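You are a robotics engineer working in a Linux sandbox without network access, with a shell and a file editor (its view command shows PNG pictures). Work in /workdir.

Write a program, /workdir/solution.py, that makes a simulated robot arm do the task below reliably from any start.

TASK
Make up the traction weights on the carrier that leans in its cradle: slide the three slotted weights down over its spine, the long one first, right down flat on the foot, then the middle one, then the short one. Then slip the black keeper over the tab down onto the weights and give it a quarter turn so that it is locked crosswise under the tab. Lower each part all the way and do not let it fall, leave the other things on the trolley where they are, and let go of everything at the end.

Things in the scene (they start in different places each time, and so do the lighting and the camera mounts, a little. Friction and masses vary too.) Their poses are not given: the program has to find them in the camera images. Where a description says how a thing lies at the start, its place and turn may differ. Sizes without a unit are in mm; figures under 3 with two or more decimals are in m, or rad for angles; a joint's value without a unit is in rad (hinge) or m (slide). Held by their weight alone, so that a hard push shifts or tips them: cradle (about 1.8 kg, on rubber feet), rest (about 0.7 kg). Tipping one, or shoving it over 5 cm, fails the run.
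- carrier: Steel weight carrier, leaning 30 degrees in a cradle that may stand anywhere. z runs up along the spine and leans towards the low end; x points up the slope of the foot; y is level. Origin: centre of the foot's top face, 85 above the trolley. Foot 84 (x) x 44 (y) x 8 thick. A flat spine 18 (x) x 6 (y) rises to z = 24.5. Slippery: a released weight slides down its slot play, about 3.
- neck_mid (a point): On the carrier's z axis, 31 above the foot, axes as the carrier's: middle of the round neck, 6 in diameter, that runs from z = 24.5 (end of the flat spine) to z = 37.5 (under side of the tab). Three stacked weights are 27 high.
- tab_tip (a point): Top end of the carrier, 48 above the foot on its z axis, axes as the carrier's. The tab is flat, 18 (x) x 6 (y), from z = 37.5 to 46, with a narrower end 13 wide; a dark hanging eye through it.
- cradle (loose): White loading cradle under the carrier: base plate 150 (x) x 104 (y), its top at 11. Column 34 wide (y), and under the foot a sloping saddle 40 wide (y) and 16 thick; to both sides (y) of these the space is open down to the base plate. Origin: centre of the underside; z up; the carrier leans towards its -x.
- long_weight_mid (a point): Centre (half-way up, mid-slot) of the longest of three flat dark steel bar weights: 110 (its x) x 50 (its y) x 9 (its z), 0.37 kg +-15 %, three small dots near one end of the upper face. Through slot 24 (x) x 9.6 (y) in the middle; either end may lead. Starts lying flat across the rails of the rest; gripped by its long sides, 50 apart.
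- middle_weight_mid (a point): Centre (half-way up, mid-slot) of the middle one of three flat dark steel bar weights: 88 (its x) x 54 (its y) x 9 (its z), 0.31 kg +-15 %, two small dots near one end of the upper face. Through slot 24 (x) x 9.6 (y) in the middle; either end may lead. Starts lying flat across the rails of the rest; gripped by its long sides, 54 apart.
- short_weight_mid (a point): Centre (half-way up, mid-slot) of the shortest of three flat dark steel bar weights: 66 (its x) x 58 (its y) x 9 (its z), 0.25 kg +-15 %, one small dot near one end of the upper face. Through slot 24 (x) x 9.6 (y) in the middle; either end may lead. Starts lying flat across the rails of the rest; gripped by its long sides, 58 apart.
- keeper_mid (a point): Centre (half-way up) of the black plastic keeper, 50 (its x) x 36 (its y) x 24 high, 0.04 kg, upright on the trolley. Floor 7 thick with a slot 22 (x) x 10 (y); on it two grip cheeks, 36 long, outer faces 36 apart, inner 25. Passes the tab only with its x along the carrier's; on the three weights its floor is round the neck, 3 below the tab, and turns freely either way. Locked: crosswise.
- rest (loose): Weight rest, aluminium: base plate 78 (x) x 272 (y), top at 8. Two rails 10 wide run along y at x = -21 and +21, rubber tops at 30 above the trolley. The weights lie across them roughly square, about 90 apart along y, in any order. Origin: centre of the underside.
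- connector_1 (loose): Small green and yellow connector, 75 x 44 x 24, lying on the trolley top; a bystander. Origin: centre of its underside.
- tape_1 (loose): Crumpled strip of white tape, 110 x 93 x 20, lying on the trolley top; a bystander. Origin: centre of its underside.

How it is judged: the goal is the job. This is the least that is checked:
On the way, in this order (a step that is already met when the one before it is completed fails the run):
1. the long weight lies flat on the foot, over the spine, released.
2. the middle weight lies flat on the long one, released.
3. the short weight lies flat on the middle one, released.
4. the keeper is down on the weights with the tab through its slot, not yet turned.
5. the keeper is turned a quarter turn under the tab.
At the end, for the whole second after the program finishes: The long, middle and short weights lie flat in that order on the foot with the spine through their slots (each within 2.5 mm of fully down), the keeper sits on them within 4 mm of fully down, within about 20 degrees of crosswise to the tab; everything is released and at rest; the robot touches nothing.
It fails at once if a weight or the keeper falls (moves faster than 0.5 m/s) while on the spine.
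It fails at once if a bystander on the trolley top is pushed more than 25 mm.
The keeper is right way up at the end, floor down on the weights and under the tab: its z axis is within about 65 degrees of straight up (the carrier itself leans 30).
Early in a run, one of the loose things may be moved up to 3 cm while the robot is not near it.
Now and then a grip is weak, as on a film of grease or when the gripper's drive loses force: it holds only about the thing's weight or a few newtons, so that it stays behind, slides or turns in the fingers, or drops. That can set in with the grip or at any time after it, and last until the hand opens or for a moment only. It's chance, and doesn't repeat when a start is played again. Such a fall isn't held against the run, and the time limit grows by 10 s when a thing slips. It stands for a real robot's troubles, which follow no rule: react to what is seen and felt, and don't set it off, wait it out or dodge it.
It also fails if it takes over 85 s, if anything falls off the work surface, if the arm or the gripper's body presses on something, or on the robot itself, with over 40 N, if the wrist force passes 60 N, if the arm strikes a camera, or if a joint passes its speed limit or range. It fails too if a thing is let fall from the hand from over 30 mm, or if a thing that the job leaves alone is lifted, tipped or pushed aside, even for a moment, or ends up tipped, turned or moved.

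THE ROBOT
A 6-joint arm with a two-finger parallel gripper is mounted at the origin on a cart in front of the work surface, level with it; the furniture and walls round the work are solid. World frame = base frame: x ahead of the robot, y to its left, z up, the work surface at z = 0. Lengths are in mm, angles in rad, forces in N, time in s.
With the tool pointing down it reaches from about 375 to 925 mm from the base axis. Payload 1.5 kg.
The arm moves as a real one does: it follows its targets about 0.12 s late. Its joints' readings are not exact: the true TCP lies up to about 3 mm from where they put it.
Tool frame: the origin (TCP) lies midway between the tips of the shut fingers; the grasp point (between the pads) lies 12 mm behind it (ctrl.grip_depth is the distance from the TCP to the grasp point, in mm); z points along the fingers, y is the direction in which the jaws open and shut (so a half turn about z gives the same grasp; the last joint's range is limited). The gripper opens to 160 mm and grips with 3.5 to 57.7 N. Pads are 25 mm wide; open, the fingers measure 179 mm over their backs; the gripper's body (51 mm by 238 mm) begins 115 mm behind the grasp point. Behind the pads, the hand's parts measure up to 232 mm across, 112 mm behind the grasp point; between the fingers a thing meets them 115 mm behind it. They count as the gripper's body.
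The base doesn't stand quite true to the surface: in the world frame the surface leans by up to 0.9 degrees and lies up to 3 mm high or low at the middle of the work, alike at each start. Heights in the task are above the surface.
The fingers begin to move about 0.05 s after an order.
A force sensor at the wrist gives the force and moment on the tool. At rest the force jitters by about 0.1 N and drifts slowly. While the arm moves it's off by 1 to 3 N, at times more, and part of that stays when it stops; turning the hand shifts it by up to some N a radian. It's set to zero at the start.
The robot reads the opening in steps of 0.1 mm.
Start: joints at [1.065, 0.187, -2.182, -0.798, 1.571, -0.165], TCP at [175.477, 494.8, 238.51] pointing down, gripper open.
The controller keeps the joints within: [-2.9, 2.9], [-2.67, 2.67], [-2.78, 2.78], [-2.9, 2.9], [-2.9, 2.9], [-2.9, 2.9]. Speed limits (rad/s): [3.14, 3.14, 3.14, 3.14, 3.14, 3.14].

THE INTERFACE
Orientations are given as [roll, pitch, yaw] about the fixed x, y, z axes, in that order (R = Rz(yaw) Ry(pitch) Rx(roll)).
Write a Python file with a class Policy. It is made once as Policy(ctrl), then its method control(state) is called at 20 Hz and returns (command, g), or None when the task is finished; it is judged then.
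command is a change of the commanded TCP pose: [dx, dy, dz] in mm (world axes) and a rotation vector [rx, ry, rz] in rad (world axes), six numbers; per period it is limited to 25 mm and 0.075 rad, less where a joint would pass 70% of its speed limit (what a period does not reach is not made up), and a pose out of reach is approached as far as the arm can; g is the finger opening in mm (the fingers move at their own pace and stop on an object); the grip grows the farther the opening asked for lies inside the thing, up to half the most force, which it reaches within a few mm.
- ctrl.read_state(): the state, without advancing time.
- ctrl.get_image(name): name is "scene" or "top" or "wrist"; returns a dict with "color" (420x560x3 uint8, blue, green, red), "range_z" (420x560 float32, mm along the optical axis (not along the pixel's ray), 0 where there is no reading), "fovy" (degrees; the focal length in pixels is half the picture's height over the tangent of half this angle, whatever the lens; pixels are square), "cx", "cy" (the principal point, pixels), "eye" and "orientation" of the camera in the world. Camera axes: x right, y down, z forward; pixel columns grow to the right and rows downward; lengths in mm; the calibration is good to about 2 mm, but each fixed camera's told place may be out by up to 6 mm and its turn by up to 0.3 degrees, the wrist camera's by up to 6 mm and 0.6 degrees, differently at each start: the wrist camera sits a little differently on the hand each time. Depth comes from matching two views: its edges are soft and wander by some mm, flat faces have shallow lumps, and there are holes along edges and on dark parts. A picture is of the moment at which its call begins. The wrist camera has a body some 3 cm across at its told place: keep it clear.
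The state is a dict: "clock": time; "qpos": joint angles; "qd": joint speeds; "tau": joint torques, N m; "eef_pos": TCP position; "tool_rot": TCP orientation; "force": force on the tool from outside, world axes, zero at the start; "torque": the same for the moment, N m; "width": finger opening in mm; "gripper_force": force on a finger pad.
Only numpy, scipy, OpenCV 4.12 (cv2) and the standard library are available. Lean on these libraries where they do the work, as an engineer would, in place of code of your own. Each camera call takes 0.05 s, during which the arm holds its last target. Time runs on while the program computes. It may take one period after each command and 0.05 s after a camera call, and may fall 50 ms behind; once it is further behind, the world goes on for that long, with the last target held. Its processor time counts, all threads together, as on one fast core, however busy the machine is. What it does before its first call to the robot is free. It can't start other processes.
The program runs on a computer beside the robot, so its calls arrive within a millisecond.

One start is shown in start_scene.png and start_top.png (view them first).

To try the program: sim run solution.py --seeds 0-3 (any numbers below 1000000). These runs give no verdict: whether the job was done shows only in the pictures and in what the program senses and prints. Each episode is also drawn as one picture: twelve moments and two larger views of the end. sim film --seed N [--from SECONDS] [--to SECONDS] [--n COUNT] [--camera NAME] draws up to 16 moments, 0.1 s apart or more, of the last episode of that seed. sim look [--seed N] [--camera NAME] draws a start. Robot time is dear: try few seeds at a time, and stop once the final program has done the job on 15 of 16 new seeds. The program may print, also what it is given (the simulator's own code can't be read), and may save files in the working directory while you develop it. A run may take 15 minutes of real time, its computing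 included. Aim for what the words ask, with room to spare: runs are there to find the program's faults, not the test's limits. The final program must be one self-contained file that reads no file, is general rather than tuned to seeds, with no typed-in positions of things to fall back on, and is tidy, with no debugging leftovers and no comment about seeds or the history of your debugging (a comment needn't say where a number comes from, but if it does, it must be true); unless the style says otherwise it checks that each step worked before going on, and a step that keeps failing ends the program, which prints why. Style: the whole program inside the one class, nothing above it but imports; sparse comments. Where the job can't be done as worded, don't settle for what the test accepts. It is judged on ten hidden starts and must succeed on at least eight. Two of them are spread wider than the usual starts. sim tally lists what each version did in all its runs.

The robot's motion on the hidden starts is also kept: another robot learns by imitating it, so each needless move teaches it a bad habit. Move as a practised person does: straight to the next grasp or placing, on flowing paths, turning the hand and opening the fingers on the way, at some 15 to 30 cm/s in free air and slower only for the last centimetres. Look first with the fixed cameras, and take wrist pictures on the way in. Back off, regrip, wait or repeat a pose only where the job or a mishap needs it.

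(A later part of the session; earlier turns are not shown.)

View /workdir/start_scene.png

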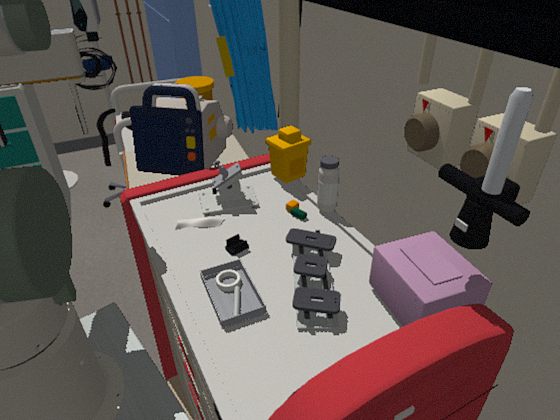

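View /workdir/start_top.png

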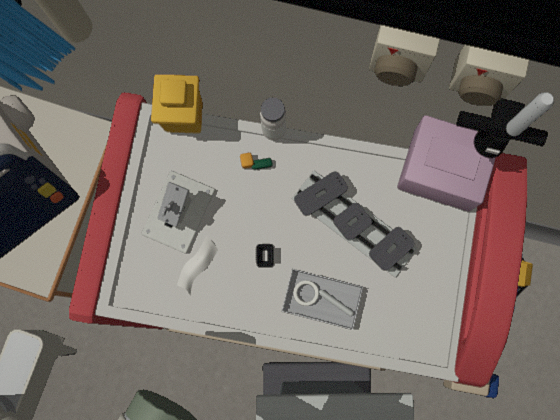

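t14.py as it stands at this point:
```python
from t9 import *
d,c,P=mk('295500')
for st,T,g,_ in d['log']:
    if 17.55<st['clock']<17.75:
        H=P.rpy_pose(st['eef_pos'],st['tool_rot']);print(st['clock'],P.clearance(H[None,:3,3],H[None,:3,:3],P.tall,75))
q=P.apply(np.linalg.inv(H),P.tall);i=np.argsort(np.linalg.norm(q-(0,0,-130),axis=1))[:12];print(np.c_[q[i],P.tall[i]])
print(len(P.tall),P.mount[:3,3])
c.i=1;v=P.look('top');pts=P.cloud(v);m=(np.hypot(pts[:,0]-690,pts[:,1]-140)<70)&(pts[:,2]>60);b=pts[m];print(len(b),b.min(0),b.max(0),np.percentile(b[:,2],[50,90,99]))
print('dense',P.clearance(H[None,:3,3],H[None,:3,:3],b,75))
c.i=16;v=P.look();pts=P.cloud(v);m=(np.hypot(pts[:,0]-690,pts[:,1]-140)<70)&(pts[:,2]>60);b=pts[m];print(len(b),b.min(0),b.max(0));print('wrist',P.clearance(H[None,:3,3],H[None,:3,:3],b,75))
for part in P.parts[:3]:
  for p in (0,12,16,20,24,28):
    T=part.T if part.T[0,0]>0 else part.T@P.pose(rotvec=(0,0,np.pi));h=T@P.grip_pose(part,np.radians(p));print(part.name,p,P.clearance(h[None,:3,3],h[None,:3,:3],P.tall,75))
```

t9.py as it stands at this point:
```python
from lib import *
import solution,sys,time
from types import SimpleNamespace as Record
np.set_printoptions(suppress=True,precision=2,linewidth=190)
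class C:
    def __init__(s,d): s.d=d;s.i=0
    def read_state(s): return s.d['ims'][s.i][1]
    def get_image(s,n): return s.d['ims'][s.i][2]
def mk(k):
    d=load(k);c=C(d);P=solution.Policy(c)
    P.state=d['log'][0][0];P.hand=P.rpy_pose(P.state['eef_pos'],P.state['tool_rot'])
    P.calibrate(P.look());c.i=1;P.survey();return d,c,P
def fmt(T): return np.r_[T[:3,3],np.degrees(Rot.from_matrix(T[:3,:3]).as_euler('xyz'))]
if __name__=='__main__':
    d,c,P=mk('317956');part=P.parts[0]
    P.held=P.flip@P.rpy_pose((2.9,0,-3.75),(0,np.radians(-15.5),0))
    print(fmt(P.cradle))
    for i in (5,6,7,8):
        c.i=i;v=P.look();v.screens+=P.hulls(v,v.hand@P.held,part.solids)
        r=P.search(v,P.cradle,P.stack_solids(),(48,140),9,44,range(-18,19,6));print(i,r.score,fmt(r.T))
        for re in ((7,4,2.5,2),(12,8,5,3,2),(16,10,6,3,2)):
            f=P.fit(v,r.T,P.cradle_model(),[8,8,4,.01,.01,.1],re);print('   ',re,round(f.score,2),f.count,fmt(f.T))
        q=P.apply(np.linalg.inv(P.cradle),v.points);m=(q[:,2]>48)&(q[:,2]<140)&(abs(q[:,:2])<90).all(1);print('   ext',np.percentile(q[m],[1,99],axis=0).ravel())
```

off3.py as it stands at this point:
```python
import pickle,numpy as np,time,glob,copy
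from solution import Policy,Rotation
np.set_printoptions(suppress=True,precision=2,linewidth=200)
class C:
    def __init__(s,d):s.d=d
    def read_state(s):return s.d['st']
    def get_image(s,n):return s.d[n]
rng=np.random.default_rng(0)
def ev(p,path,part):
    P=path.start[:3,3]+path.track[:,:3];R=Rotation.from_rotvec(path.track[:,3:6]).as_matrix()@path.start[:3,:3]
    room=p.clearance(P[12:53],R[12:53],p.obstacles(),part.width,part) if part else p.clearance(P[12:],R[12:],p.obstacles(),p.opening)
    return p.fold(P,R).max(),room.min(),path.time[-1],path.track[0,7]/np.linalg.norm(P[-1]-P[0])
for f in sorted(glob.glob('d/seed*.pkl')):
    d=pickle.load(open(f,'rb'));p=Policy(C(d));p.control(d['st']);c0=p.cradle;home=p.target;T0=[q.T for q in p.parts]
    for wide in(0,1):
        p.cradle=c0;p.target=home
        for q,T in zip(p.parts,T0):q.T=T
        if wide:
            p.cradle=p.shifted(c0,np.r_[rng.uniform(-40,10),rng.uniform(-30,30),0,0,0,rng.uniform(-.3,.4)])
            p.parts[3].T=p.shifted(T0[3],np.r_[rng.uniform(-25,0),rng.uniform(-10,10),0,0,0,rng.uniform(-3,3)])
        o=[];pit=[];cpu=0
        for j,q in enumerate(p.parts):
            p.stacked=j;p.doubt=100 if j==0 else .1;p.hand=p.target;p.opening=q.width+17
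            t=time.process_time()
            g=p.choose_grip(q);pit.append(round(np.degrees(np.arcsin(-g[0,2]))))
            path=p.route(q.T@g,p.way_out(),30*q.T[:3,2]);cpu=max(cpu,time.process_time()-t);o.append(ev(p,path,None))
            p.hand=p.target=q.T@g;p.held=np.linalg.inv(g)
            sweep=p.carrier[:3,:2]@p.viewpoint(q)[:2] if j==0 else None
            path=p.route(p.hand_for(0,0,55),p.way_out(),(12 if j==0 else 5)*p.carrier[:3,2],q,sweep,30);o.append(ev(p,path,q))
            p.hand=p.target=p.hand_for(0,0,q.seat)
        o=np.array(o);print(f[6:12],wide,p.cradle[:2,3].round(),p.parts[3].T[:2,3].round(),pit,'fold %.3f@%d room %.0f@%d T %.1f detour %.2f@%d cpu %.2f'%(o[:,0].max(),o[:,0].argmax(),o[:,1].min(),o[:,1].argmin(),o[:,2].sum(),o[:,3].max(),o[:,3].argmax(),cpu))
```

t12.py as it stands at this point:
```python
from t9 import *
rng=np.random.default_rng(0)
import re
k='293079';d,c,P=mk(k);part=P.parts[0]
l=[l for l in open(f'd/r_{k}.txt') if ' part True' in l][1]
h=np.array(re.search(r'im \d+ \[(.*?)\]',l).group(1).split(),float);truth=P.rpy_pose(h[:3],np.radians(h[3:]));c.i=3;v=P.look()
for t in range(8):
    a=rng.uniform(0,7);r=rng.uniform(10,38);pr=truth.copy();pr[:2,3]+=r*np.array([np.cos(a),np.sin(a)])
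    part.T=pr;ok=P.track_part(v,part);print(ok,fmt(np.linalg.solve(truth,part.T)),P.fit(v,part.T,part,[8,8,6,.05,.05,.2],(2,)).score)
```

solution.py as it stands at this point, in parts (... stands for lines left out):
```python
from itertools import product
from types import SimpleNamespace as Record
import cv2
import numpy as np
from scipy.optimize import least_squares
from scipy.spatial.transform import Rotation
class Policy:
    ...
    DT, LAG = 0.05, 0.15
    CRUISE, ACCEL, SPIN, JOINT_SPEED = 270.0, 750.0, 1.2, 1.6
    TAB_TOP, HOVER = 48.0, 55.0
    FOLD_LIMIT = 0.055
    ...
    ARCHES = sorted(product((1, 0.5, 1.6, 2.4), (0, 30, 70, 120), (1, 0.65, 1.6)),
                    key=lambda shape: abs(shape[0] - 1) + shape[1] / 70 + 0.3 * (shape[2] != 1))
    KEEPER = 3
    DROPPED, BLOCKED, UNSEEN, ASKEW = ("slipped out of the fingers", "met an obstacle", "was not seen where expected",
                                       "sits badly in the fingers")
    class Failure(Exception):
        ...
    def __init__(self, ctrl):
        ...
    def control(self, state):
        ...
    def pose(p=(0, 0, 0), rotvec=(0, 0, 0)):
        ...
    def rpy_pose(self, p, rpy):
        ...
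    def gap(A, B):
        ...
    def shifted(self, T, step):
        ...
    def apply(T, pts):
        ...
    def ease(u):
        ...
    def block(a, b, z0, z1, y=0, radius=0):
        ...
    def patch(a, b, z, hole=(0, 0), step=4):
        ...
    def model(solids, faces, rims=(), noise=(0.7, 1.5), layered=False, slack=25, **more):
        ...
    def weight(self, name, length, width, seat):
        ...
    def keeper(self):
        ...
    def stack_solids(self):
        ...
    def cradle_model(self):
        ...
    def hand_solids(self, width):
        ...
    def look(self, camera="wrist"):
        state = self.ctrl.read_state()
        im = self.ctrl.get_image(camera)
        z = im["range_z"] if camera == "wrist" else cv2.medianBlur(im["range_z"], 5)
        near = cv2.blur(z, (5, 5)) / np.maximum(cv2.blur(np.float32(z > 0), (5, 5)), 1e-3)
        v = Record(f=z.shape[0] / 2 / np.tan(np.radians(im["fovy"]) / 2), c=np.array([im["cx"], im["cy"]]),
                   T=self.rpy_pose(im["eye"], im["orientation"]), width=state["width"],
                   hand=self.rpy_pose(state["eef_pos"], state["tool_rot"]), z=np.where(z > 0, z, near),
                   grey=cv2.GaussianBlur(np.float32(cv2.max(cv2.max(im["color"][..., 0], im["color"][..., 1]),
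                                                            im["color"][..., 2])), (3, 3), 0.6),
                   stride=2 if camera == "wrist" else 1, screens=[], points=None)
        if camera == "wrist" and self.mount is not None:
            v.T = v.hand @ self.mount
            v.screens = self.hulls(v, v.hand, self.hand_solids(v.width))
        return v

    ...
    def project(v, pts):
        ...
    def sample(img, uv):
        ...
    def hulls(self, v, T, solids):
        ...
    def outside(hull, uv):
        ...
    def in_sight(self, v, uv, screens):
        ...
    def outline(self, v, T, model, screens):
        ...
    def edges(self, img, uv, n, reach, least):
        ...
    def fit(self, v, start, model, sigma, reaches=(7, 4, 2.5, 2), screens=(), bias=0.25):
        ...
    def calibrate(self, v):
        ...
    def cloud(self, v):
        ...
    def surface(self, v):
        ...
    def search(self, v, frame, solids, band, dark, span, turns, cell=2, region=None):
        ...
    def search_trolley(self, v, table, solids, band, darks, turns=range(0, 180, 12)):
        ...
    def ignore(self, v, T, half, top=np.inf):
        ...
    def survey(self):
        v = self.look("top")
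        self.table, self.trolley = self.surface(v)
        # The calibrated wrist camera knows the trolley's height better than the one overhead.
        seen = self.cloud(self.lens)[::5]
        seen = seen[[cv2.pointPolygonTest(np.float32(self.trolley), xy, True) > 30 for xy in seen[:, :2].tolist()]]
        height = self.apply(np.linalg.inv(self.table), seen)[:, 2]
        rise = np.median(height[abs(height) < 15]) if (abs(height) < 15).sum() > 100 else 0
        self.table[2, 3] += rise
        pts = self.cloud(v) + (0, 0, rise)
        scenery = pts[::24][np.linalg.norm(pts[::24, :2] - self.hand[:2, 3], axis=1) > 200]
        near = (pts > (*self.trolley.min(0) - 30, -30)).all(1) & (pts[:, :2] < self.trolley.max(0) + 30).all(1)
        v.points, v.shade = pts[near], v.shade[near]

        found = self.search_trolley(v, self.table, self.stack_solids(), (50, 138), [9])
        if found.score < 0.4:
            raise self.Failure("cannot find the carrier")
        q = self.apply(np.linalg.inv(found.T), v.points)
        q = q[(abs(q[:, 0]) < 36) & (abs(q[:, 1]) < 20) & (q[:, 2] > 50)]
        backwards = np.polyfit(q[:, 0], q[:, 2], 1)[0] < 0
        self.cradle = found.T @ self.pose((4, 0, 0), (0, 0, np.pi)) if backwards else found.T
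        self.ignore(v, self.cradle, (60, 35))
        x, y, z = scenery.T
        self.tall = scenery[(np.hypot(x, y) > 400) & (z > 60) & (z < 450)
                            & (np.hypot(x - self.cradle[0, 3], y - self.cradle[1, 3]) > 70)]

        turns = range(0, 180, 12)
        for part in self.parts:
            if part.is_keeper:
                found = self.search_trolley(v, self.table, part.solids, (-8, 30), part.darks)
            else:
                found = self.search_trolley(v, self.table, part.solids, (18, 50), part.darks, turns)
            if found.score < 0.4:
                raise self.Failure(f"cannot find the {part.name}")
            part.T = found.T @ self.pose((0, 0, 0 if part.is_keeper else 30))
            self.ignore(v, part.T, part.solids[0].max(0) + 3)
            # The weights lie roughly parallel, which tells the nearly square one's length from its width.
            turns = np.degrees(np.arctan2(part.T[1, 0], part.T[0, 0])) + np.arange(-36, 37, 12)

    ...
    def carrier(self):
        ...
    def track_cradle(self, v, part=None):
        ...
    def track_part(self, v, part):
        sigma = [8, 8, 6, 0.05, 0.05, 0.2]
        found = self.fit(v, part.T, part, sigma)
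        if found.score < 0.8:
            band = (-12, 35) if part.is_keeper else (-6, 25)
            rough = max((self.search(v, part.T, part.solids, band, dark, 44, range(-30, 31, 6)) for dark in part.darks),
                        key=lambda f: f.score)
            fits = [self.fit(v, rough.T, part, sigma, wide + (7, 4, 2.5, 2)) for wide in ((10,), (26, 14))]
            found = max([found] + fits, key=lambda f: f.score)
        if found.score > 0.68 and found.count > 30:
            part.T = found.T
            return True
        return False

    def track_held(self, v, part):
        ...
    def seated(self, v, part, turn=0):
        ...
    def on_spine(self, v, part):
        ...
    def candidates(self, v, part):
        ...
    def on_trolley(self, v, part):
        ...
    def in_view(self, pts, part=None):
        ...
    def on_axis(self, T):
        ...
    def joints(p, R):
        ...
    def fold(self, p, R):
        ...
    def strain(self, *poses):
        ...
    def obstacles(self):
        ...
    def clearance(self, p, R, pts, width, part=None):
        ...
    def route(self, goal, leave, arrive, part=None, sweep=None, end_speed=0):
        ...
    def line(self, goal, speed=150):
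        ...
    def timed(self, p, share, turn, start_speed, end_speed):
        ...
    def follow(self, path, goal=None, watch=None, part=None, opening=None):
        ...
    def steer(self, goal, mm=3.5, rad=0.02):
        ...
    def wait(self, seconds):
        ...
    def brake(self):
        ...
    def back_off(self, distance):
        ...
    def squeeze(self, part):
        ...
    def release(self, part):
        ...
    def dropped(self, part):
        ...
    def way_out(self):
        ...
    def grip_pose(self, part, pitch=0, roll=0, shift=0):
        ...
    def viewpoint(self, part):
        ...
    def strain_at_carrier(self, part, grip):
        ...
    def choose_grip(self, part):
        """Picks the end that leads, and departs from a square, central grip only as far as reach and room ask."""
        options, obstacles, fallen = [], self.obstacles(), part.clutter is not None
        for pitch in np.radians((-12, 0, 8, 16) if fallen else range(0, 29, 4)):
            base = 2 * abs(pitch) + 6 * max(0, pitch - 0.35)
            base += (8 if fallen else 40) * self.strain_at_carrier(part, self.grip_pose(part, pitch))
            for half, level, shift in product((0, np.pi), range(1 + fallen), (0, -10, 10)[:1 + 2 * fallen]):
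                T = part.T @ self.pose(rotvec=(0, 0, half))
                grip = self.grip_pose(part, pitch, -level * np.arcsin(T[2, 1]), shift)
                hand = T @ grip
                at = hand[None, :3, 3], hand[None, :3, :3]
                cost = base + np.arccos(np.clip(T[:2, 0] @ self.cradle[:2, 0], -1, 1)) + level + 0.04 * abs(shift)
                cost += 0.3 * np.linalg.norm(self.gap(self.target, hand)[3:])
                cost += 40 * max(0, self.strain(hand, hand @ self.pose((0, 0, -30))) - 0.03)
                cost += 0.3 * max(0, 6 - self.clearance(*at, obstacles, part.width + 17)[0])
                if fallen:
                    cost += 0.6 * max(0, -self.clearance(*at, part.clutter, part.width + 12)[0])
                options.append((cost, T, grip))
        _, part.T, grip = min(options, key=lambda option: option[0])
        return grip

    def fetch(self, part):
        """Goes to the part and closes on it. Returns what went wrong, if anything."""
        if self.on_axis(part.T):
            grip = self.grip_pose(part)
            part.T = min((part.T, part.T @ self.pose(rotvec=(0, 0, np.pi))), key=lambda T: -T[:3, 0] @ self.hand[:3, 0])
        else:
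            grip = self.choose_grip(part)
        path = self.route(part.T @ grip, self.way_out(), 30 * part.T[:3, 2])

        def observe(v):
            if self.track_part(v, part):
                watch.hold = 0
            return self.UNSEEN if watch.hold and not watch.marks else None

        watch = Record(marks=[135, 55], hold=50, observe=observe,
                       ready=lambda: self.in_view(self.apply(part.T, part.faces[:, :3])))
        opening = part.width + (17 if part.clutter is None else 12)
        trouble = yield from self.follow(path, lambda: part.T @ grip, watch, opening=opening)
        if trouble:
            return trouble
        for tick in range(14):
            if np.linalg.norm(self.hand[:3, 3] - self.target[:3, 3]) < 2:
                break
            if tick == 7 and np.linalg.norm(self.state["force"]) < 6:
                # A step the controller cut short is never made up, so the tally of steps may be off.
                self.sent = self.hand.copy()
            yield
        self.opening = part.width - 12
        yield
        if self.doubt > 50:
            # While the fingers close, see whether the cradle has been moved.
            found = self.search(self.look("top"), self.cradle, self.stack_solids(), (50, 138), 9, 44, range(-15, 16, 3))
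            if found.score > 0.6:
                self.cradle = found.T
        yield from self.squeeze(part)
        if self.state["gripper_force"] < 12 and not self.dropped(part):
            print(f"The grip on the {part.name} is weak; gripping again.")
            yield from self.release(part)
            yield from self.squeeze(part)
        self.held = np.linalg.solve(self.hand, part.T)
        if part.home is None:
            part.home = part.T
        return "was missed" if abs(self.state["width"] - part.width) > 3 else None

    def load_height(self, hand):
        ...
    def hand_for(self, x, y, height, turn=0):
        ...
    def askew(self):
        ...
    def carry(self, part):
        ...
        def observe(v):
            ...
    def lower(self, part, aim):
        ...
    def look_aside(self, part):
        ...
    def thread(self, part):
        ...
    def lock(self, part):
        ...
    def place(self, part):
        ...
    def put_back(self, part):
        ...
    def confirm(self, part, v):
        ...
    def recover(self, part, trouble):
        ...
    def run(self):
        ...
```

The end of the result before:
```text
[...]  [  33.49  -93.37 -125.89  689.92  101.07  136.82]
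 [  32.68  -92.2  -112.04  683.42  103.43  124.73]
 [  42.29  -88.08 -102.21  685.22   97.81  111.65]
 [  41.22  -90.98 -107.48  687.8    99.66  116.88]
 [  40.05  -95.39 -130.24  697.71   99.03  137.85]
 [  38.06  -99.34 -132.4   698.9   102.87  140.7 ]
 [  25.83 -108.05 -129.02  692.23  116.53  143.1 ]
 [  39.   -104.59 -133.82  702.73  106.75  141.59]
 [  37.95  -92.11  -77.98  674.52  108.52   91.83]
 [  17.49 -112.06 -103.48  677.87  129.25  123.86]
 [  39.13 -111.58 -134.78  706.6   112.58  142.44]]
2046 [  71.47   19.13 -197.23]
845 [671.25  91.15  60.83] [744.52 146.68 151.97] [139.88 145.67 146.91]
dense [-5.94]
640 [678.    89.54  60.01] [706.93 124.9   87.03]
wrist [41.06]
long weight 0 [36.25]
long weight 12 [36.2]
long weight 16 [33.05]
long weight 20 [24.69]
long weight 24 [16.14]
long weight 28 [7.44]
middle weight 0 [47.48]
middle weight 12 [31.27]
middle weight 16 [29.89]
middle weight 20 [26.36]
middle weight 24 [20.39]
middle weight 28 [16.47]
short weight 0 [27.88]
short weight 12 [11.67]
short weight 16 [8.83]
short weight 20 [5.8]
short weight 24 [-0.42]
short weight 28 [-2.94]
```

```bash
cd /workdir && sim tally | tail -3; python3 - <<'E'
s=open('solution.py').read()
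def rep(a,b):
    global s
    assert s.count(a)==1,(s.count(a),a)
    s=s.replace(a,b)
i=s.index('        options, obstacles, fallen = [], self.obstacles()');j=s.index('    def fetch(')
s=s[:i]+'''        best, obstacles, fallen = (np.inf,), self.obstacles(), part.clutter is not None
        pitches = np.radians((0, 8, -12, 16, 24) if fallen else range(0, 29, 4))
        for shift, level, half, pitch in product((0, -10, 10), range(1 + fallen), (0, np.pi), pitches):
            T = part.T @ self.pose(rotvec=(0, 0, half))
            cost = np.arccos(np.clip(T[:2, 0] @ self.cradle[:2, 0], -1, 1)) + level + 0.1 * abs(shift)
            cost += 2 * abs(pitch) + 90 * max(0, pitch - 0.35) ** 2
            if cost > best[0]:
                continue
            grip = self.grip_pose(part, pitch, -level * np.arcsin(T[2, 1]), shift)
            hand = T @ grip
            at = hand[None, :3, 3], hand[None, :3, :3]
            cost += 0.3 * np.linalg.norm(self.gap(self.target, hand)[3:])
            cost += (8 if fallen else 40) * self.strain_at_carrier(part, grip)
            cost += 40 * max(0, self.strain(hand, hand @ self.pose((0, 0, -30))) - 0.03)
            cost += np.interp(self.clearance(*at, obstacles, part.width + 17)[0], (-30, 0, 4, 9), (30, 6, 1, 0))
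            if fallen:
                cost += 0.6 * max(0, -self.clearance(*at, part.clutter, part.width + 12)[0])
            best = min(best, (cost, T, grip), key=lambda option: option[0])
        _, part.T, grip = best
        return grip

'''+s[j:]
rep('''        scenery = pts[::24][np.linalg.norm(pts[::24, :2] - self.hand[:2, 3], axis=1) > 200]
''','''        scenery = pts[::3][np.linalg.norm(pts[::3, :2] - self.hand[:2, 3], axis=1) > 200]
''')
rep('''        self.tall = scenery[(np.hypot(x, y) > 400) & (z > 60) & (z < 450)
                            & (np.hypot(x - self.cradle[0, 3], y - self.cradle[1, 3]) > 70)]
''','''        tall = scenery[(np.hypot(x, y) > 400) & (z > 60) & (z < 450)
                       & (np.hypot(x - self.cradle[0, 3], y - self.cradle[1, 3]) > 70)]
        self.tall = tall[np.unique(tall // 14 @ (1, 1e3, 1e6), return_index=True)[1]]
''')
open('solution.py','w').write(s)
E
python3 t14.py; sed -i 's/pit.append(round(np.degrees(np.arcsin(-g\[0,2\]))))/pit.append("%d%s"%(round(np.degrees(np.arcsin(-g[0,2]))),"s" if abs(g[0,3]-8*g[0,2])>3 else ""))/' off3.py; python3 off3.py | cut -c1-170
```

```text
version 16, dev.py: 4 runs, on seeds 3,24-26; peak wrist force 12 N, highest fall 0 mm, largest shift of a thing to be left alone 0 mm
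version 17, dev.py: 1 runs, on seeds 26; peak wrist force 12 N, highest fall 0 mm, largest shift of a thing to be left alone 0 mm
The program as it stands hasn't run.
17.5833 [0.41]
17.6333 [-1.57]
17.6833 [-2.12]
17.7333 [-2.62]
[[  25.12  -95.35 -123.56  683.4   106.94  138.43]
 [  32.68  -92.2  -112.04  683.42  103.43  124.73]
 [  23.38  -97.41 -126.88  684.31  108.77  142.18]
 [  42.06  -90.42 -113.31  690.42   97.52  121.74]
 [  42.29  -88.08 -102.21  685.22   97.81  111.65]
 [  41.22  -90.98 -107.48  687.8    99.66  116.88]
 [  40.05  -95.39 -130.24  697.71   99.03  137.85]
 [  42.61  -94.67 -131.29  699.78   97.06  137.67]
 [  47.14  -84.83  -86.88  681.6    96.22   95.74]
 [  44.6   -89.4   -92.54  683.99  100.08  101.96]
 [  15.68 -105.36 -119.57  679.33  120.66  139.06]
 [  17.76 -107.57 -125.13  684.16  120.47  143.15]]
2977 [  71.47   19.13 -197.23]
845 [671.25  91.15  60.83] [744.52 146.68 151.97] [139.88 145.67 146.91]
dense [-5.94]
640 [678.    89.54  60.01] [706.93 124.9   87.03]
wrist [41.06]
long weight 0 [34.95]
long weight 12 [34.95]
long weight 16 [31.71]
long weight 20 [23.61]
long weight 24 [14.86]
long weight 28 [5.95]
middle weight 0 [50.38]
middle weight 12 [31.21]
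middle weight 16 [25.05]
middle weight 20 [22.34]
middle weight 24 [21.84]
middle weight 28 [17.41]
short weight 0 [27.88]
short weight 12 [10.68]
short weight 16 [5.36]
short weight 20 [-1.07]
short weight 24 [-4.04]
short weight 28 [-10.1]
0.pkl 0 [518. 227.] [390. 274.] ['0', '0', '0', '0'] fold 0.014@1 room 12@5 T 17.1 detour 1.53@4 cpu 0.08
0.pkl 1 [510. 213.] [365. 280.] ['0', '0', '0', '0'] fold 0.008@1 room 12@7 T 16.8 detour 1.77@4 cpu 0.03
1.pkl 0 [603. 272.] [389. 286.] ['0', '0', '0', '0'] fold -0.070@3 room 12@3 T 18.6 detour 1.36@6 cpu 0.06
1.pkl 1 [593. 286.] [387. 292.] ['0', '0', '0', '0'] fold -0.059@3 room 12@3 T 19.1 detour 1.38@6 cpu 0.02
2.pkl 0 [536. 309.] [472.  93.] ['0', '0', '0', '0'] fold -0.022@3 room 12@7 T 19.1 detour 1.39@6 cpu 0.08
2.pkl 1 [539. 281.] [451. 100.] ['0', '0', '0', '0'] fold -0.007@3 room 12@7 T 18.5 detour 1.42@6 cpu 0.02
3.pkl 0 [493. 203.] [376. 196.] ['16', '4', '4', '8'] fold -0.006@5 room 10@0 T 16.3 detour 1.51@6 cpu 0.11
3.pkl 1 [468. 198.] [354. 199.] ['24', '12', '12', '12'] fold 0.040@7 room 6@6 T 16.6 detour 1.52@4 cpu 0.03
4.pkl 0 [592. 326.] [362. 320.] ['0', '0', '0', '0'] fold -0.153@0 room 12@5 T 16.0 detour 1.60@4 cpu 0.06
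4.pkl 1 [583. 319.] [362. 324.] ['0', '0', '0', '0'] fold -0.153@0 room 12@3 T 16.6 detour 1.57@4 cpu 0.02
5.pkl 0 [471. 153.] [437. 305.] ['24', '20', '20', '16'] fold -0.020@1 room 11@0 T 16.4 detour 1.65@6 cpu 0.18
5.pkl 1 [465. 146.] [431. 306.] ['24', '20', '20', '12'] fold 0.018@1 room 12@7 T 15.8 detour 1.55@2 cpu 0.08
6.pkl 0 [614. 323.] [438. 161.] ['0', '0', '0', '0'] fold -0.044@0 room 12@5 T 19.5 detour 1.34@6 cpu 0.11
6.pkl 1 [599. 347.] [422. 162.] ['0', '0', '0', '0'] fold -0.044@0 room 12@7 T 18.9 detour 1.31@6 cpu 0.03
7.pkl 0 [589. 297.] [410. 182.] ['0', '0', '0', '0'] fold -0.128@7 room 12@3 T 16.4 detour 1.39@6 cpu 0.07
7.pkl 1 [578. 287.] [407. 176.] ['0', '0', '0', '0'] fold -0.118@7 room 12@3 T 16.4 detour 1.41@6 cpu 0.02
x28754 0 [529. 220.] [395. 280.] ['0', '0', '0', '0'] fold 0.006@3 room 12@7 T 16.5 detour 1.46@6 cpu 0.08
x28754 1 [493. 240.] [376. 288.] ['12', '0', '0', '0'] fold 0.014@3 room 11@6 T 17.0 detour 1.90@6 cpu 0.14
x29056 0 [565. 228.] [408. 219.] ['0', '0', '0', '0'] fold -0.070@5 room 10@0 T 16.7 detour 1.44@6 cpu 0.07
x29056 1 [542. 207.] [403. 213.] ['0', '0', '0', '0'] fold -0.023@5 room 10@0 T 16.8 detour 1.48@6 cpu 0.02
x29064 0 [580. 154.] [416. 237.] ['0', '0', '0', '0'] fold -0.026@0 room 12@3 T 15.7 detour 1.55@4 cpu 0.09
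x29064 1 [560. 136.] [405. 233.] ['0', '0', '0', '0'] fold -0.026@0 room 12@7 T 15.9 detour 1.83@4 cpu 0.04
x29185 0 [525. 161.] [407. 289.] ['12', '0', '0', '0'] fold -0.033@1 room 12@5 T 16.6 detour 1.46@4 cpu 0.08
x29185 1 [495. 187.] [385. 291.] ['16', '0', '0', '0'] fold -0.001@5 room 12@3 T 16.5 detour 1.47@6 cpu 0.02
x29248 0 [577. 228.] [423. 184.] ['0', '0', '0', '0'] fold 0.010@3 room 12@3 T 17.9 detour 1.44@6 cpu 0.08
x29248 1 [559. 255.] [409. 187.] ['0', '0', '0', '0'] fold -0.006@2 room 12@7 T 18.3 detour 1.43@6 cpu 0.02
x29365 0 [590. 276.] [461. 209.] ['0', '0', '0', '0'] fold 0.002@0 room 12@7 T 19.6 detour 1.65@6 cpu 0.14
x29365 1 [597. 274.] [448. 210.] ['0', '0', '0', '0'] fold 0.009@1 room 12@3 T 18.3 detour 1.45@6 cpu 0.04
x29623 0 [512. 218.] [360. 251.] ['0', '0', '0', '0'] fold 0.017@5 room 12@7 T 16.2 detour 1.50@2 cpu 0.07
x29623 1 [493. 232.] [358. 244.] ['12', '0', '0', '0'] fold 0.001@7 room 12@7 T 16.8 detour 1.48@6 cpu 0.02
x29770 0 [559. 237.] [369. 295.] ['0', '0', '0', '0'] fold -0.058@5 room 12@7 T 17.8 detour 1.39@6 cpu 0.07
x29770 1 [565. 265.] [365. 305.] ['0', '0', '0', '0'] fold -0.101@5 room 12@3 T 18.3 detour 1.39@6 cpu 0.02
x29809 0 [457. 322.] [457. 148.] ['0', '0', '0', '0'] fold 0.001@1 room 12@3 T 17.7 detour 1.73@6 cpu 0.10
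x29809 1 [425. 350.] [453. 148.] ['8', '0', '0', '0'] fold 0.008@1 room 12@5 T 18.2 detour 1.49@2 cpu 0.04
x29997 0 [603. 219.] [410. 163.] ['0', '0', '0', '0'] fold 0.014@0 room 12@5 T 18.2 detour 1.41@2 cpu 0.08
x29997 1 [603. 244.] [398. 162.] ['0', '0', '0', '0'] fold 0.014@0 room 12@3 T 19.2 detour 1.38@2 cpu 0.02
x30573 0 [573. 313.] [507. 157.] ['0', '0', '0', '0'] fold -0.101@3 room 12@5 T 18.2 detour 1.51@6 cpu 0.08
x30573 1 [535. 327.] [483. 161.] ['0', '0', '0', '0'] fold -0.045@3 room 12@5 T 18.3 detour 1.50@6 cpu 0.02
x31337 0 [603. 205.] [437. 194.] ['0', '0', '0', '0'] fold -0.012@0 room 12@7 T 17.1 detour 1.59@2 cpu 0.07
x31337 1 [601. 205.] [414. 201.] ['0', '0', '0', '0'] fold -0.012@0 room 12@3 T 17.3 detour 1.55@2 cpu 0.02
x31575 0 [596. 226.] [444. 292.] ['0', '0', '0', '0'] fold -0.164@0 room 12@5 T 15.8 detour 1.90@2 cpu 0.13
x31575 1 [573. 222.] [433. 287.] ['0', '0', '0', '0'] fold -0.128@5 room 12@3 T 17.5 detour 1.69@2 cpu 0.02
x31659 0 [602. 272.] [386. 241.] ['0', '0', '0', '0'] fold -0.151@7 room 12@7 T 16.1 detour 1.63@4 cpu 0.08
x31659 1 [607. 256.] [368. 243.] ['0', '0', '0', '0'] fold -0.111@7 room 12@3 T 16.0 detour 1.88@4 cpu 0.03
x31913 0 [554. 173.] [376. 203.] ['0', '0', '0', '0'] fold 0.010@7 room 12@7 T 17.0 detour 1.62@2 cpu 0.13
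x31913 1 [554. 177.] [361. 209.] ['0', '0', '0', '0'] fold 0.019@1 room 12@3 T 16.3 detour 1.63@2 cpu 0.03
x32307 0 [482. 208.] [386. 316.] ['16', '8', '8', '4'] fold 0.013@7 room 12@7 T 16.8 detour 1.49@6 cpu 0.08
x32307 1 [490. 200.] [376. 323.] ['16', '8', '8', '4'] fold 0.019@7 room 12@7 T 17.3 detour 1.47@4 cpu 0.02
```

```bash
cd /workdir && python3 mkdev.py; sim run dev.py --seeds 5,26; cat d/r_295500.txt | grep -v follow | cut -c1-190 | head -40
```

```text
seed 5: ran (30.62 s, 0.17 s of it while the program computed)
  peaks (forces smoothed over 0.04 s; joint_speed as a share of its limit): {'wrist_N': 13.59, 'joint_speed': 0.46}
  printed:
    log 293079
    qmin [-2.66 -2.16] q6 -0.96 0.45 cradle [482. 140. -14.] | p24 h-0.4/F3 e[-0.5 0.5] p16 h-0.2/F3 e[-0. -0.1] p16 h-0.4/F2 e[0.4 -0.4] p12 h0.3/F3 e[-0.-0.]
seed 26: ran (32.01 s, 0.31 s of it while the program computed)
  peaks (forces smoothed over 0.04 s; joint_speed as a share of its limit): {'wrist_N': 10.29, 'joint_speed': 0.47}
  printed:
    log 295500
    qmin [-2.74 -1.83] q6 -0.37 0.92 cradle [415. 241. -23.] | p20 h-0.7/F3 e[-0.1 0.1] p16 h-0.3/F2 e[-0.3 0.2] p16 h-0.2/F2 e[-0. -0.2] p16 h0.3/F2 e[0.0.]
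seed 5 drawn, picture: /workdir/pics/film_68_5.png
seed 26 drawn, picture: /workdir/pics/film_68_26.png
2 run
  0.00 survey ['1.00/178', '1.00/179', '1.00/179', '1.00/178', '0.78/138', '0.78/138', '0.78/138', '0.78/138'] [443.17 245.26  -0.72   0.37   0.99 -18.  ]
  0.00 grip long weight [585.21 154.88  26.2    0.16   1.04 -30.  ] pitch 20.0
  0.00 cpu 0.27
  2.36 part True ['0.92/168'] im 2 [585.86 153.62  27.71   0.53   1.05 -28.67] hand [-69.  12.  77.]
  2.71 part True ['0.96/158'] im 3 [586.43 153.4   27.83   0.3    0.86 -28.91] hand [-9. -1. 43.]
  3.21   -> None
  3.41 cpu 0.14
  5.04 held None ['1.00/129'] im 5 [  3.71   0.05  -4.65   0.08 -20.84   0.13] on carrier [ 22.03 -74.27  54.27   0.25   1.91  -0.84]
  5.04 cradle True ['0.40/56', '0.73/95'] im 5 meas [-0.19 -6.69  2.79 -1.01  0.1  -1.86] est [394.1  248.4  128.94   0.38 -28.87 -23.3 ] doubt 0.25 hand [ 23. -67.  56.]
  5.34 held None ['1.00/129'] im 6 [  3.83   0.06  -4.5    0.07 -20.89   0.11] on carrier [ -1.76 -57.9   65.24   0.61  -0.29   0.78]
  5.34 cradle True ['0.84/144'] im 6 meas [-0.88 -0.34  0.    0.27 -0.13  0.08] est [393.56 248.4  128.66   0.53 -28.95 -23.24] doubt 0.09 hand [ -3. -58.  71.]
  5.79 held None ['1.00/128'] im 7 [  3.65   0.01  -4.46   0.08 -20.42   0.21] on carrier [ 1.69 -5.19 63.33  0.37  0.3  -0.01]
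  5.94   -> None
  8.49 lower -0.73 F [ 0.73  2.61 14.21]
  8.49 held None ['0.97/114'] im 8 [  3.75  -0.    -4.53  -0.42 -21.32   0.12] on carrier [ 0.33  0.89 -0.83 -0.35 -0.95 -0.17]
  8.69 seated True ['0.96/153'] im 9 [-3.17  0.79 -0.76 -0.37 -0.87 -0.12]
  8.69 cradle True ['0.82/135'] im 9 meas [-0.11  0.08 -0.56  0.   -0.06  0.22] est [393.74 248.41 128.17   0.42 -29.01 -23.01] doubt 0.11 hand [0. 1. 6.]
  8.69 grip middle weight [549.11 -21.3   24.69   0.16   1.04 -30.  ] pitch 16.0
 10.34 part True ['0.78/121', '0.77/119', '0.77/120'] im 10 [552.29 -21.63  26.48   0.61   0.98 -29.12] hand [-69.  32.  82.]
 10.69 part True ['0.92/132'] im 11 [552.41 -21.74  26.7    0.61   0.91 -28.43] hand [-9.  3. 46.]
 11.19   -> None
 13.34 held None ['0.95/115'] im 12 [  3.35  -0.03  -3.94  -0.08 -17.     0.12] on carrier [ 1.21  1.9  66.81  0.41 -0.67  0.17]
 13.49   -> None
 15.54 lower 8.75 F [ 1.6   2.28 14.14]
 15.54 held None ['0.68/80', '0.76/91'] im 13 [  2.26  -0.32  -3.85  -0.93 -15.79   0.7 ] on carrier [-0.67  0.62  9.15 -0.49  1.14  0.49]
 15.74 seated True ['0.93/145'] im 14 [-3.45  0.76  8.85 -0.61 -0.36 -0.11]
 15.74 cradle True ['0.84/150'] im 14 meas [-0.3   0.27 -0.14 -0.07 -0.27 -0.09] est [393.67 248.7  127.93   0.4  -29.25 -23.11] doubt 0.12 hand [ 0.  0. 14.]
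 15.74 grip short weight [564.38  61.43  25.42   0.1    1.05 -33.  ] pitch 16.0
 17.19 part True ['0.80/107'] im 15 [566.79  59.75  27.2    0.42   1.07 -29.46] hand [-64.  16.  83.]
 17.54 part True ['0.81/106'] im 16 [569.63  58.49  27.18   0.3    0.46 -28.99] hand [-9.  0. 42.]
 18.04   -> None
 19.54 held None ['0.95/102'] im 17 [ -0.11   0.38  -4.62   0.92 -17.25  -0.62] on carrier [ 64.4  -33.54  39.33  -0.5   13.78  -3.96]
 19.54 cradle True ['0.93/79'] im 17 meas [0.71 0.3  0.25 0.02 0.26 0.16] est [393.88 248.73 128.13   0.38 -29.15 -23.04] doubt 0.11 hand [ 67. -34.  43.]
 20.09 held None ['0.89/93'] im 18 [  0.29   0.14  -4.69   0.34 -17.7   -0.12] on carrier [ 2.54  2.21 68.09  0.11 -0.15  0.43]
 20.24   -> None
 21.99 lower 17.76 F [ 0.75  1.51 10.48]
 21.99 held None ['0.82/78'] im 19 [  0.16   0.13  -4.59   0.26 -18.32  -0.06] on carrier [ 0.07  0.76 17.89  0.09 -0.64  0.02]
 22.19 seated True ['0.70/95'] im 20 [-2.97  0.57 17.91 -0.7   0.71  0.03]
 22.19 cradle True ['0.83/136'] im 20 meas [-0.04 -0.23 -0.16  0.24 -0.04  0.24] est [393.83 248.53 127.99   0.47 -29.19 -22.8 ] doubt 0.11 hand [ 3.  0. 23.]
 22.19 grip keeper [440.3  122.54  -2.09  -0.28   1.02 -54.  ] pitch 16.0
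```

```bash
cd /workdir && cat > t15.py <<'E'
from t9 import *
import re
k='295500';d,c,P=mk(k);L=open(f'd/r_{k}.txt').read().split('\n');o=[];pi=-1
for l in L:
    if ' grip ' in l: pi+=1;part=P.parts[pi]
    if ' part True' in l and pi in(1,2):
        i=int(re.search(r'im (\d+)',l).group(1));h=np.array(re.search(r'im \d+ \[(.*?)\]',l).group(1).split(),float)
        T=P.rpy_pose(h[:3],np.radians(h[3:]));c.i=i;v=P.look();p,n=P.outline(v,T,part,v.screens);uv=P.project(v,p)
        x0,y0=np.int32(uv.mean(0)-75);x0=max(x0,0);y0=max(y0,0);w=d['ims'][i][2];col=[]
        z=w['range_z'];zc=cv2.applyColorMap(np.clip((z-p[:,2].mean()+30)/80*255,0,255).astype(np.uint8),cv2.COLORMAP_TURBO)
        for im in (cv2.convertScaleAbs(w['color'],alpha=1.3),zc):
            a=up(im[y0:y0+150,x0:x0+150],3,cv2.INTER_CUBIC)
            for u in uv: cv2.circle(a,np.int32((u-(x0,y0)+.5)*3),1,(0,0,255) if im is not zc else (255,255,255),-1)
            col.append(a)
        o.append(np.vstack(col))
cv2.imwrite('d/a.png',np.hstack(o))
E
python3 t15.py
```

View /workdir/d/a.png

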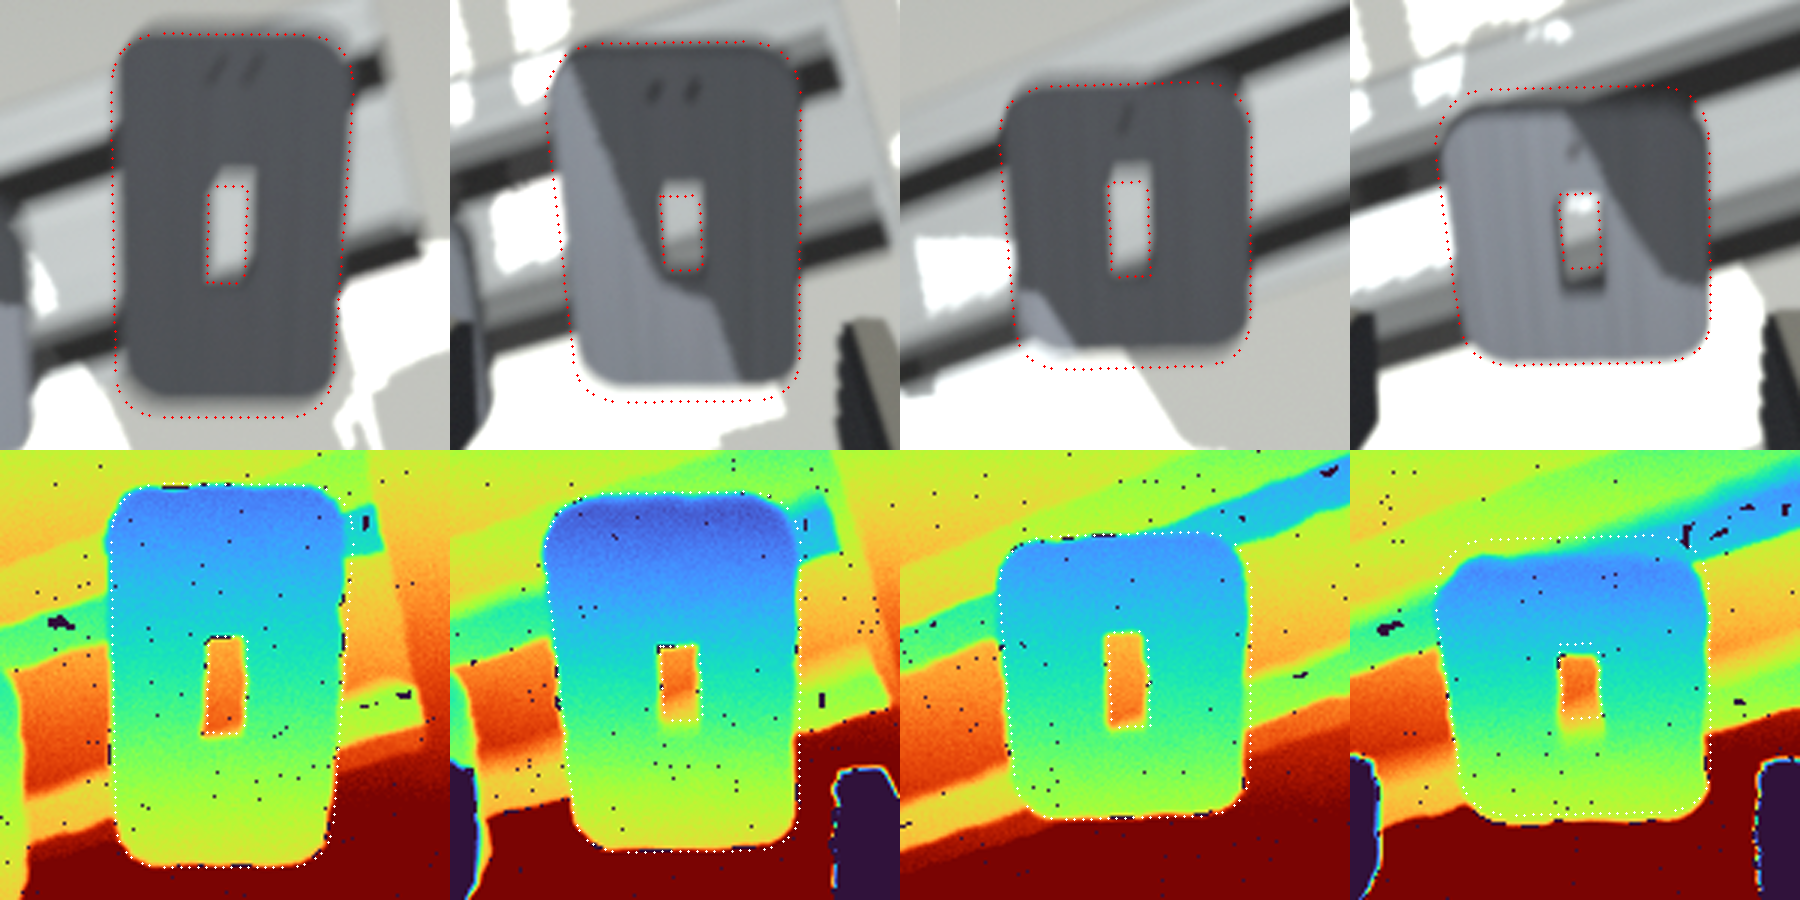

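```bash
cd /workdir && python3 - <<'E'
s=open('solution.py').read()
def rep(a,b):
    global s
    assert s.count(a)==1,(s.count(a),a)
    s=s.replace(a,b)
rep('''screens=[], points=None)''','''screens=[], points=None,
                   smear=12 * np.linalg.norm(state["qd"]))''')
rep('''        sigma = [8, 8, 6, 0.05, 0.05, 0.2]
        found = self.fit(v, part.T, part, sigma)
''','''        # A moving camera smears the colour picture but not the depth.
        model = Record(**{**vars(part), "noise": np.add(part.noise, (v.smear, 0))})
        sigma = [8, 8, 6, 0.05, 0.05, 0.2]
        found = self.fit(v, part.T, model, sigma)
''')
rep('self.fit(v, rough.T, part, sigma, wide','self.fit(v, rough.T, model, sigma, wide')
rep('found.score > 0.68 and','found.score > 0.65 and')
open('solution.py','w').write(s)
E
cat > t16.py <<'E'
from t9 import *
import re,glob,os
for f in glob.glob('d/r_*.txt'):
    k=f[4:-4]
    if not os.path.exists(f'd/im_{k}_0.pkl'): continue
    d,c,P=mk(k);L=open(f).read().split('\n');pi=-1;truth=None
    for n,l in enumerate(L):
        if ' grip ' in l:
            pi+=1;part=P.parts[pi]
        if ' part True' in l:
            i=int(re.search(r'im (\d+)',l).group(1));h=np.array(re.search(r'im \d+ \[(.*?)\]',l).group(1).split(),float)
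            old=P.rpy_pose(h[:3],np.radians(h[3:]));c.i=i;v=P.look()
            m=next(j for j in range(n,len(L)) if ' held ' in L[j]);hh=np.array(re.search(r'im \d+ \[(.*?)\]',L[m]).group(1).split(),float)
            t=float(next(L[j] for j in range(n,len(L)) if ' follow ' in L[j]).split()[0]);st=min(d['log'],key=lambda x:abs(x[0]['clock']-t))[0]
            truth=P.rpy_pose(st['eef_pos'],st['tool_rot'])@P.flip@P.rpy_pose(hh[:3],np.radians(hh[3:]))
            part.T=old;ok=P.track_part(v,part);sc=P.fit(v,part.T,part,[.01]*3+[1e-4]*3,(2,)).score
            print(k,pi,i,'smear %.1f'%v.smear,'old',fmt(np.linalg.solve(truth,old)).round(1),'new',fmt(np.linalg.solve(truth,part.T)).round(1),ok,round(sc,2))
E
python3 t16.py
```

```text
314937 0 2 smear 9.6 old [-0.2 -0.1 -0.1 -0.1  0.1  0.7] new [-0.1  0.4 -0.1  0.1 -0.   0.5] True 1.0
314937 0 3 smear 6.7 old [ 0.2 -0.2 -0.1  0.1 -0.2  0.3] new [ 0.3  0.1 -0.  -0.1  0.1  0.5] True 0.98
314937 1 10 smear 13.4 old [ 0.1  0.1 -0.3  0.5 -0.4  0.5] new [ 0.4  0.3 -0.3  0.2 -0.4  0.5] True 1.0
314937 1 11 smear 8.2 old [ 0.4 -0.2 -0.1  0.2 -0.7  0.1] new [ 0.4 -0.1 -0.1  0.1 -0.4  0.5] True 1.0
314937 2 16 smear 9.7 old [ 0.2  0.1 -0.3  0.3  0.   0.3] new [ 0.4  0.3 -0.3 -0.   0.   1.1] True 0.99
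314937 2 17 smear 9.3 old [ 0.3 -0.1 -0.1  0.  -0.5  0.1] new [ 0.3  0.1 -0.   0.1 -0.1 -0.3] True 0.97
314937 3 22 smear 13.3 old [ 0.1  0.1 -0.1 -1.8  0.5 -0.5] new [ 0.4  0.8 -0.1 -1.5  0.6  0.9] True 1.0
314937 3 23 smear 8.2 old [-0.   0.1 -0.1 -1.   1.  -0.1] new [-0.   0.1 -0.  -2.1  0.8  0.2] True 0.99
298426 0 2 smear 9.2 old [ 0.   0.4 -0.3  0.7  0.  -0.3] new [ 0.3  0.7 -0.2  0.2  0.1 -0.3] True 0.99
298426 0 3 smear 7.7 old [ 0.3  0.1 -0.1  0.3 -0.3 -0.2] new [ 0.6  0.6  0.   0.3 -0.1 -0.2] True 0.99
298426 1 10 smear 9.8 old [ 0.3  0.4 -0.3  0.2 -0.3 -0. ] new [ 0.3  0.6 -0.2  0.  -0.1  0. ] True 1.0
298426 1 11 smear 8.2 old [ 0.4  0.2 -0.1  0.2 -0.5 -0.3] new [ 0.3  0.4 -0.   0.2 -0.1 -0.3] True 0.99
298426 2 16 smear 10.7 old [ 0.1  0.3 -0.1 -0.1  1.7  0.1] new [ 0.2  0.6 -0.  -0.4  1.8  0.4] True 0.97
298426 2 17 smear 8.4 old [ 0.1 -0.   0.2 -0.3  0.8 -0.1] new [-0.1  0.3  0.2 -0.5  1.4 -0.5] True 0.99
298426 3 22 smear 14.0 old [ 0.7 -0.8  1.  -1.9 -1.4  0.6] new [ 0.3 -0.8  1.  -2.7 -1.5  0.8] True 0.98
298426 3 23 smear 6.5 old [ 0.5 -0.8  0.8 -1.3 -1.2  0.6] new [ 0.6 -0.7  1.  -1.8 -0.8  0.4] True 0.99
319136 0 2 smear 8.4 old [ 0.6  0.3 -0.4 -0.   0.   0.1] new [ 0.3  0.4 -0.5 -0.1  0.   0.2] True 0.98
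319136 0 3 smear 6.7 old [ 0.3  0.2 -0.3 -0.  -0.2  0.1] new [ 0.3  0.3 -0.2 -0.2  0.   0.3] True 0.99
319136 1 10 smear 16.0 old [ 0.6  0.2 -0.3 -0.1  0.2 -0.1] new [ 0.5  0.6 -0.3 -0.   0.1 -0.5] True 0.98
319136 1 11 smear 7.4 old [ 0.3  0.  -0.2 -0.1 -0.2 -0.2] new [ 0.4  0.3 -0.1 -0.   0.1 -0.7] True 1.0
319136 2 16 smear 12.1 old [ 0.4  0.2 -0.2  0.3  0.8  0.3] new [ 0.2  0.3 -0.3  0.1  0.8  0.6] True 1.0
319136 2 17 smear 7.7 old [ 0.3 -0.   0.  -0.2  0.4  0.1] new [ 0.4  0.2 -0.   0.1  1.   0.4] True 0.99
319136 3 22 smear 14.7 old [0.5 0.5 0.1 0.8 0.1 0.3] new [0.5 1.3 0.  0.4 0.1 0.8] True 0.98
319136 3 23 smear 9.0 old [ 0.   0.2 -0.2 -0.1  0.6  0.7] new [ 0.2  0.6 -0.1  0.2  0.3  0.2] True 1.0
317956 0 2 smear 8.9 old [ 0.5  0.1 -0.4  0.3 -0.3 -0.2] new [ 0.5  0.4 -0.3  0.4 -0.1 -0.1] True 0.99
317956 0 3 smear 5.5 old [ 0.3  0.1 -0.2 -0.3 -0.5 -0.3] new [ 0.6  0.3 -0.1  0.1 -0.1 -0.1] True 0.99
317956 1 10 smear 11.2 old [ 0.2  0.3 -0.1 -0.   1.4  0.2] new [ 0.1  0.5 -0.1 -0.1  1.4 -0.1] True 0.99
317956 1 11 smear 7.7 old [-0.1  0.1 -0.  -0.2  0.7 -0.1] new [ 0.1  0.2  0.2 -0.2  1.3  0.2] True 0.99
317956 2 16 smear 14.6 old [-0.1  0.1  0.1  0.2  1.9  0.1] new [-0.2  0.4  0.1  0.3  1.8  0.1] True 0.98
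317956 2 17 smear 6.6 old [ 0.1  0.   0.1  0.2  0.3 -0.3] new [0.  0.2 0.3 0.3 1.4 0.1] True 0.98
317956 3 21 smear 15.3 old [ 0.2  0.8 -0.3  0.   1.2  0.7] new [ 0.4  1.1 -0.3 -1.   1.1  0.2] True 1.0
317956 3 22 smear 10.0 old [-0.3  0.2 -0.5 -0.3  0.3  0.3] new [-0.4  0.3 -0.3 -1.5  0.8  0.8] True 0.97
293079 0 2 smear 12.1 old [ 0.6  0.1 -0.5 -0.  -0.  -0.3] new [ 0.5  0.3 -0.4  0.1  0.2 -0.3] True 1.0
293079 0 3 smear 7.2 old [ 0.5  0.1 -0.3  0.1 -0.7 -0.3] new [ 0.6  0.4 -0.1  0.3  0.2 -0.5] True 0.97
293079 1 10 smear 11.2 old [ 1.   0.3 -0.4  0.2  0.2  0.1] new [ 0.7  0.4 -0.4  0.   0.2  0.1] True 1.0
293079 1 11 smear 7.5 old [ 0.6  0.  -0.3 -0.3 -0.5 -0.2] new [ 0.8  0.1 -0.1 -0.1  0.2 -0.1] True 0.99
293079 2 16 smear 11.9 old [ 0.2  0.2 -0.3 -0.3  2.1  0.5] new [ 0.2  0.4 -0.2 -0.4  2.5  0.2] True 0.99
293079 2 17 smear 7.4 old [ 0.2  0.1 -0.1 -0.2  1.2  0.4] new [ 0.2  0.1  0.  -0.5  2.1  0.6] True 0.96
293079 3 22 smear 15.8 old [0.4 0.8 0.2 0.7 1.  0.5] new [ 0.7  0.8  0.3 -0.7  1.1  0.2] True 1.0
293079 3 23 smear 7.2 old [ 0.   0.2 -0.3 -0.   0.9  0.6] new [ 0.1  0.3 -0.1 -0.8  1.2  0.8] True 0.99
295500 0 2 smear 9.7 old [ 0.1 -0.2  0.1  0.1  1.1  0.1] new [0.2 0.4 0.1 0.2 0.9 0. ] True 0.99
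295500 0 3 smear 5.0 old [ 0.8 -0.1  0.2 -0.1  0.9 -0.1] new [ 0.1  0.4  0.2  0.2  0.9 -0.2] True 0.94
295500 1 10 smear 13.0 old [-0.2 -0.1 -0.2  0.   1.1 -0.8] new [-0.3  0.8 -0.1 -0.1  1.   0.2] True 0.98
295500 1 11 smear 6.6 old [-0.1 -0.1  0.1  0.   1.  -0.1] new [-0.3  0.6  0.1 -0.2  1.1 -0.3] True 0.99
295500 2 15 smear 14.9 old [ 0.6 -0.6 -0.  -0.6  1.9  0.1] new [ 0.6  0.6 -0.  -0.6  1.6  0.4] True 0.98
295500 2 16 smear 6.1 old [ 3.7 -0.3 -0.1 -0.7  1.3  0.6] new [ 0.5  0.2  0.1 -0.6  1.5  1. ] True 0.96
295500 3 21 smear 10.4 old [-0.2 -0.4 -0.7 -0.5  1.9  0.9] new [-0.2  0.5 -0.5 -0.8  1.9  2. ] True 0.98
295500 3 22 smear 10.5 old [ 0.6 -0.3 -0.3  0.4  2.   0.3] new [-0.6  0.1 -0.1 -0.3  1.8  0.5] True 0.88
323075 0 2 smear 9.9 old [ 0.6  0.4 -0.3  0.1 -0.3 -0.2] new [ 0.9  0.6 -0.3  0.2  0.1 -0.3] True 0.99
323075 0 3 smear 6.4 old [ 0.5  0.3 -0.2 -0.  -0.6 -0.2] new [ 0.4  0.3 -0.1  0.1  0.1  0.1] True 0.98
323075 1 10 smear 10.4 old [ 0.1  0.3 -0.2  0.4  1.1 -0. ] new [ 0.2  0.5 -0.2  0.4  1.3 -0.2] True 0.99
323075 1 11 smear 8.0 old [ 0.   0.1  0.  -0.4  0.4  0.1] new [0.1 0.1 0.2 0.  1.3 0.4] True 0.98
323075 2 16 smear 13.2 old [-0.1  0.3 -0.   0.5  1.6 -0. ] new [-0.   0.4 -0.   0.2  1.7  0.1] True 0.99
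323075 2 17 smear 7.5 old [0.  0.  0.1 0.2 0.6 0.2] new [-0.1  0.1  0.2  0.   1.6  0.3] True 0.98
323075 3 21 smear 10.8 old [-0.   0.4 -0.1  0.   1.1  0.3] new [-0.3  0.8 -0.1 -0.5  0.7  1.5] True 0.96
323075 3 22 smear 9.5 old [-0.1 -0.3 -0.2 -0.4  1.   0.4] new [-0.2 -0.  -0.1 -0.8  1.1  1.7] True 0.95
```

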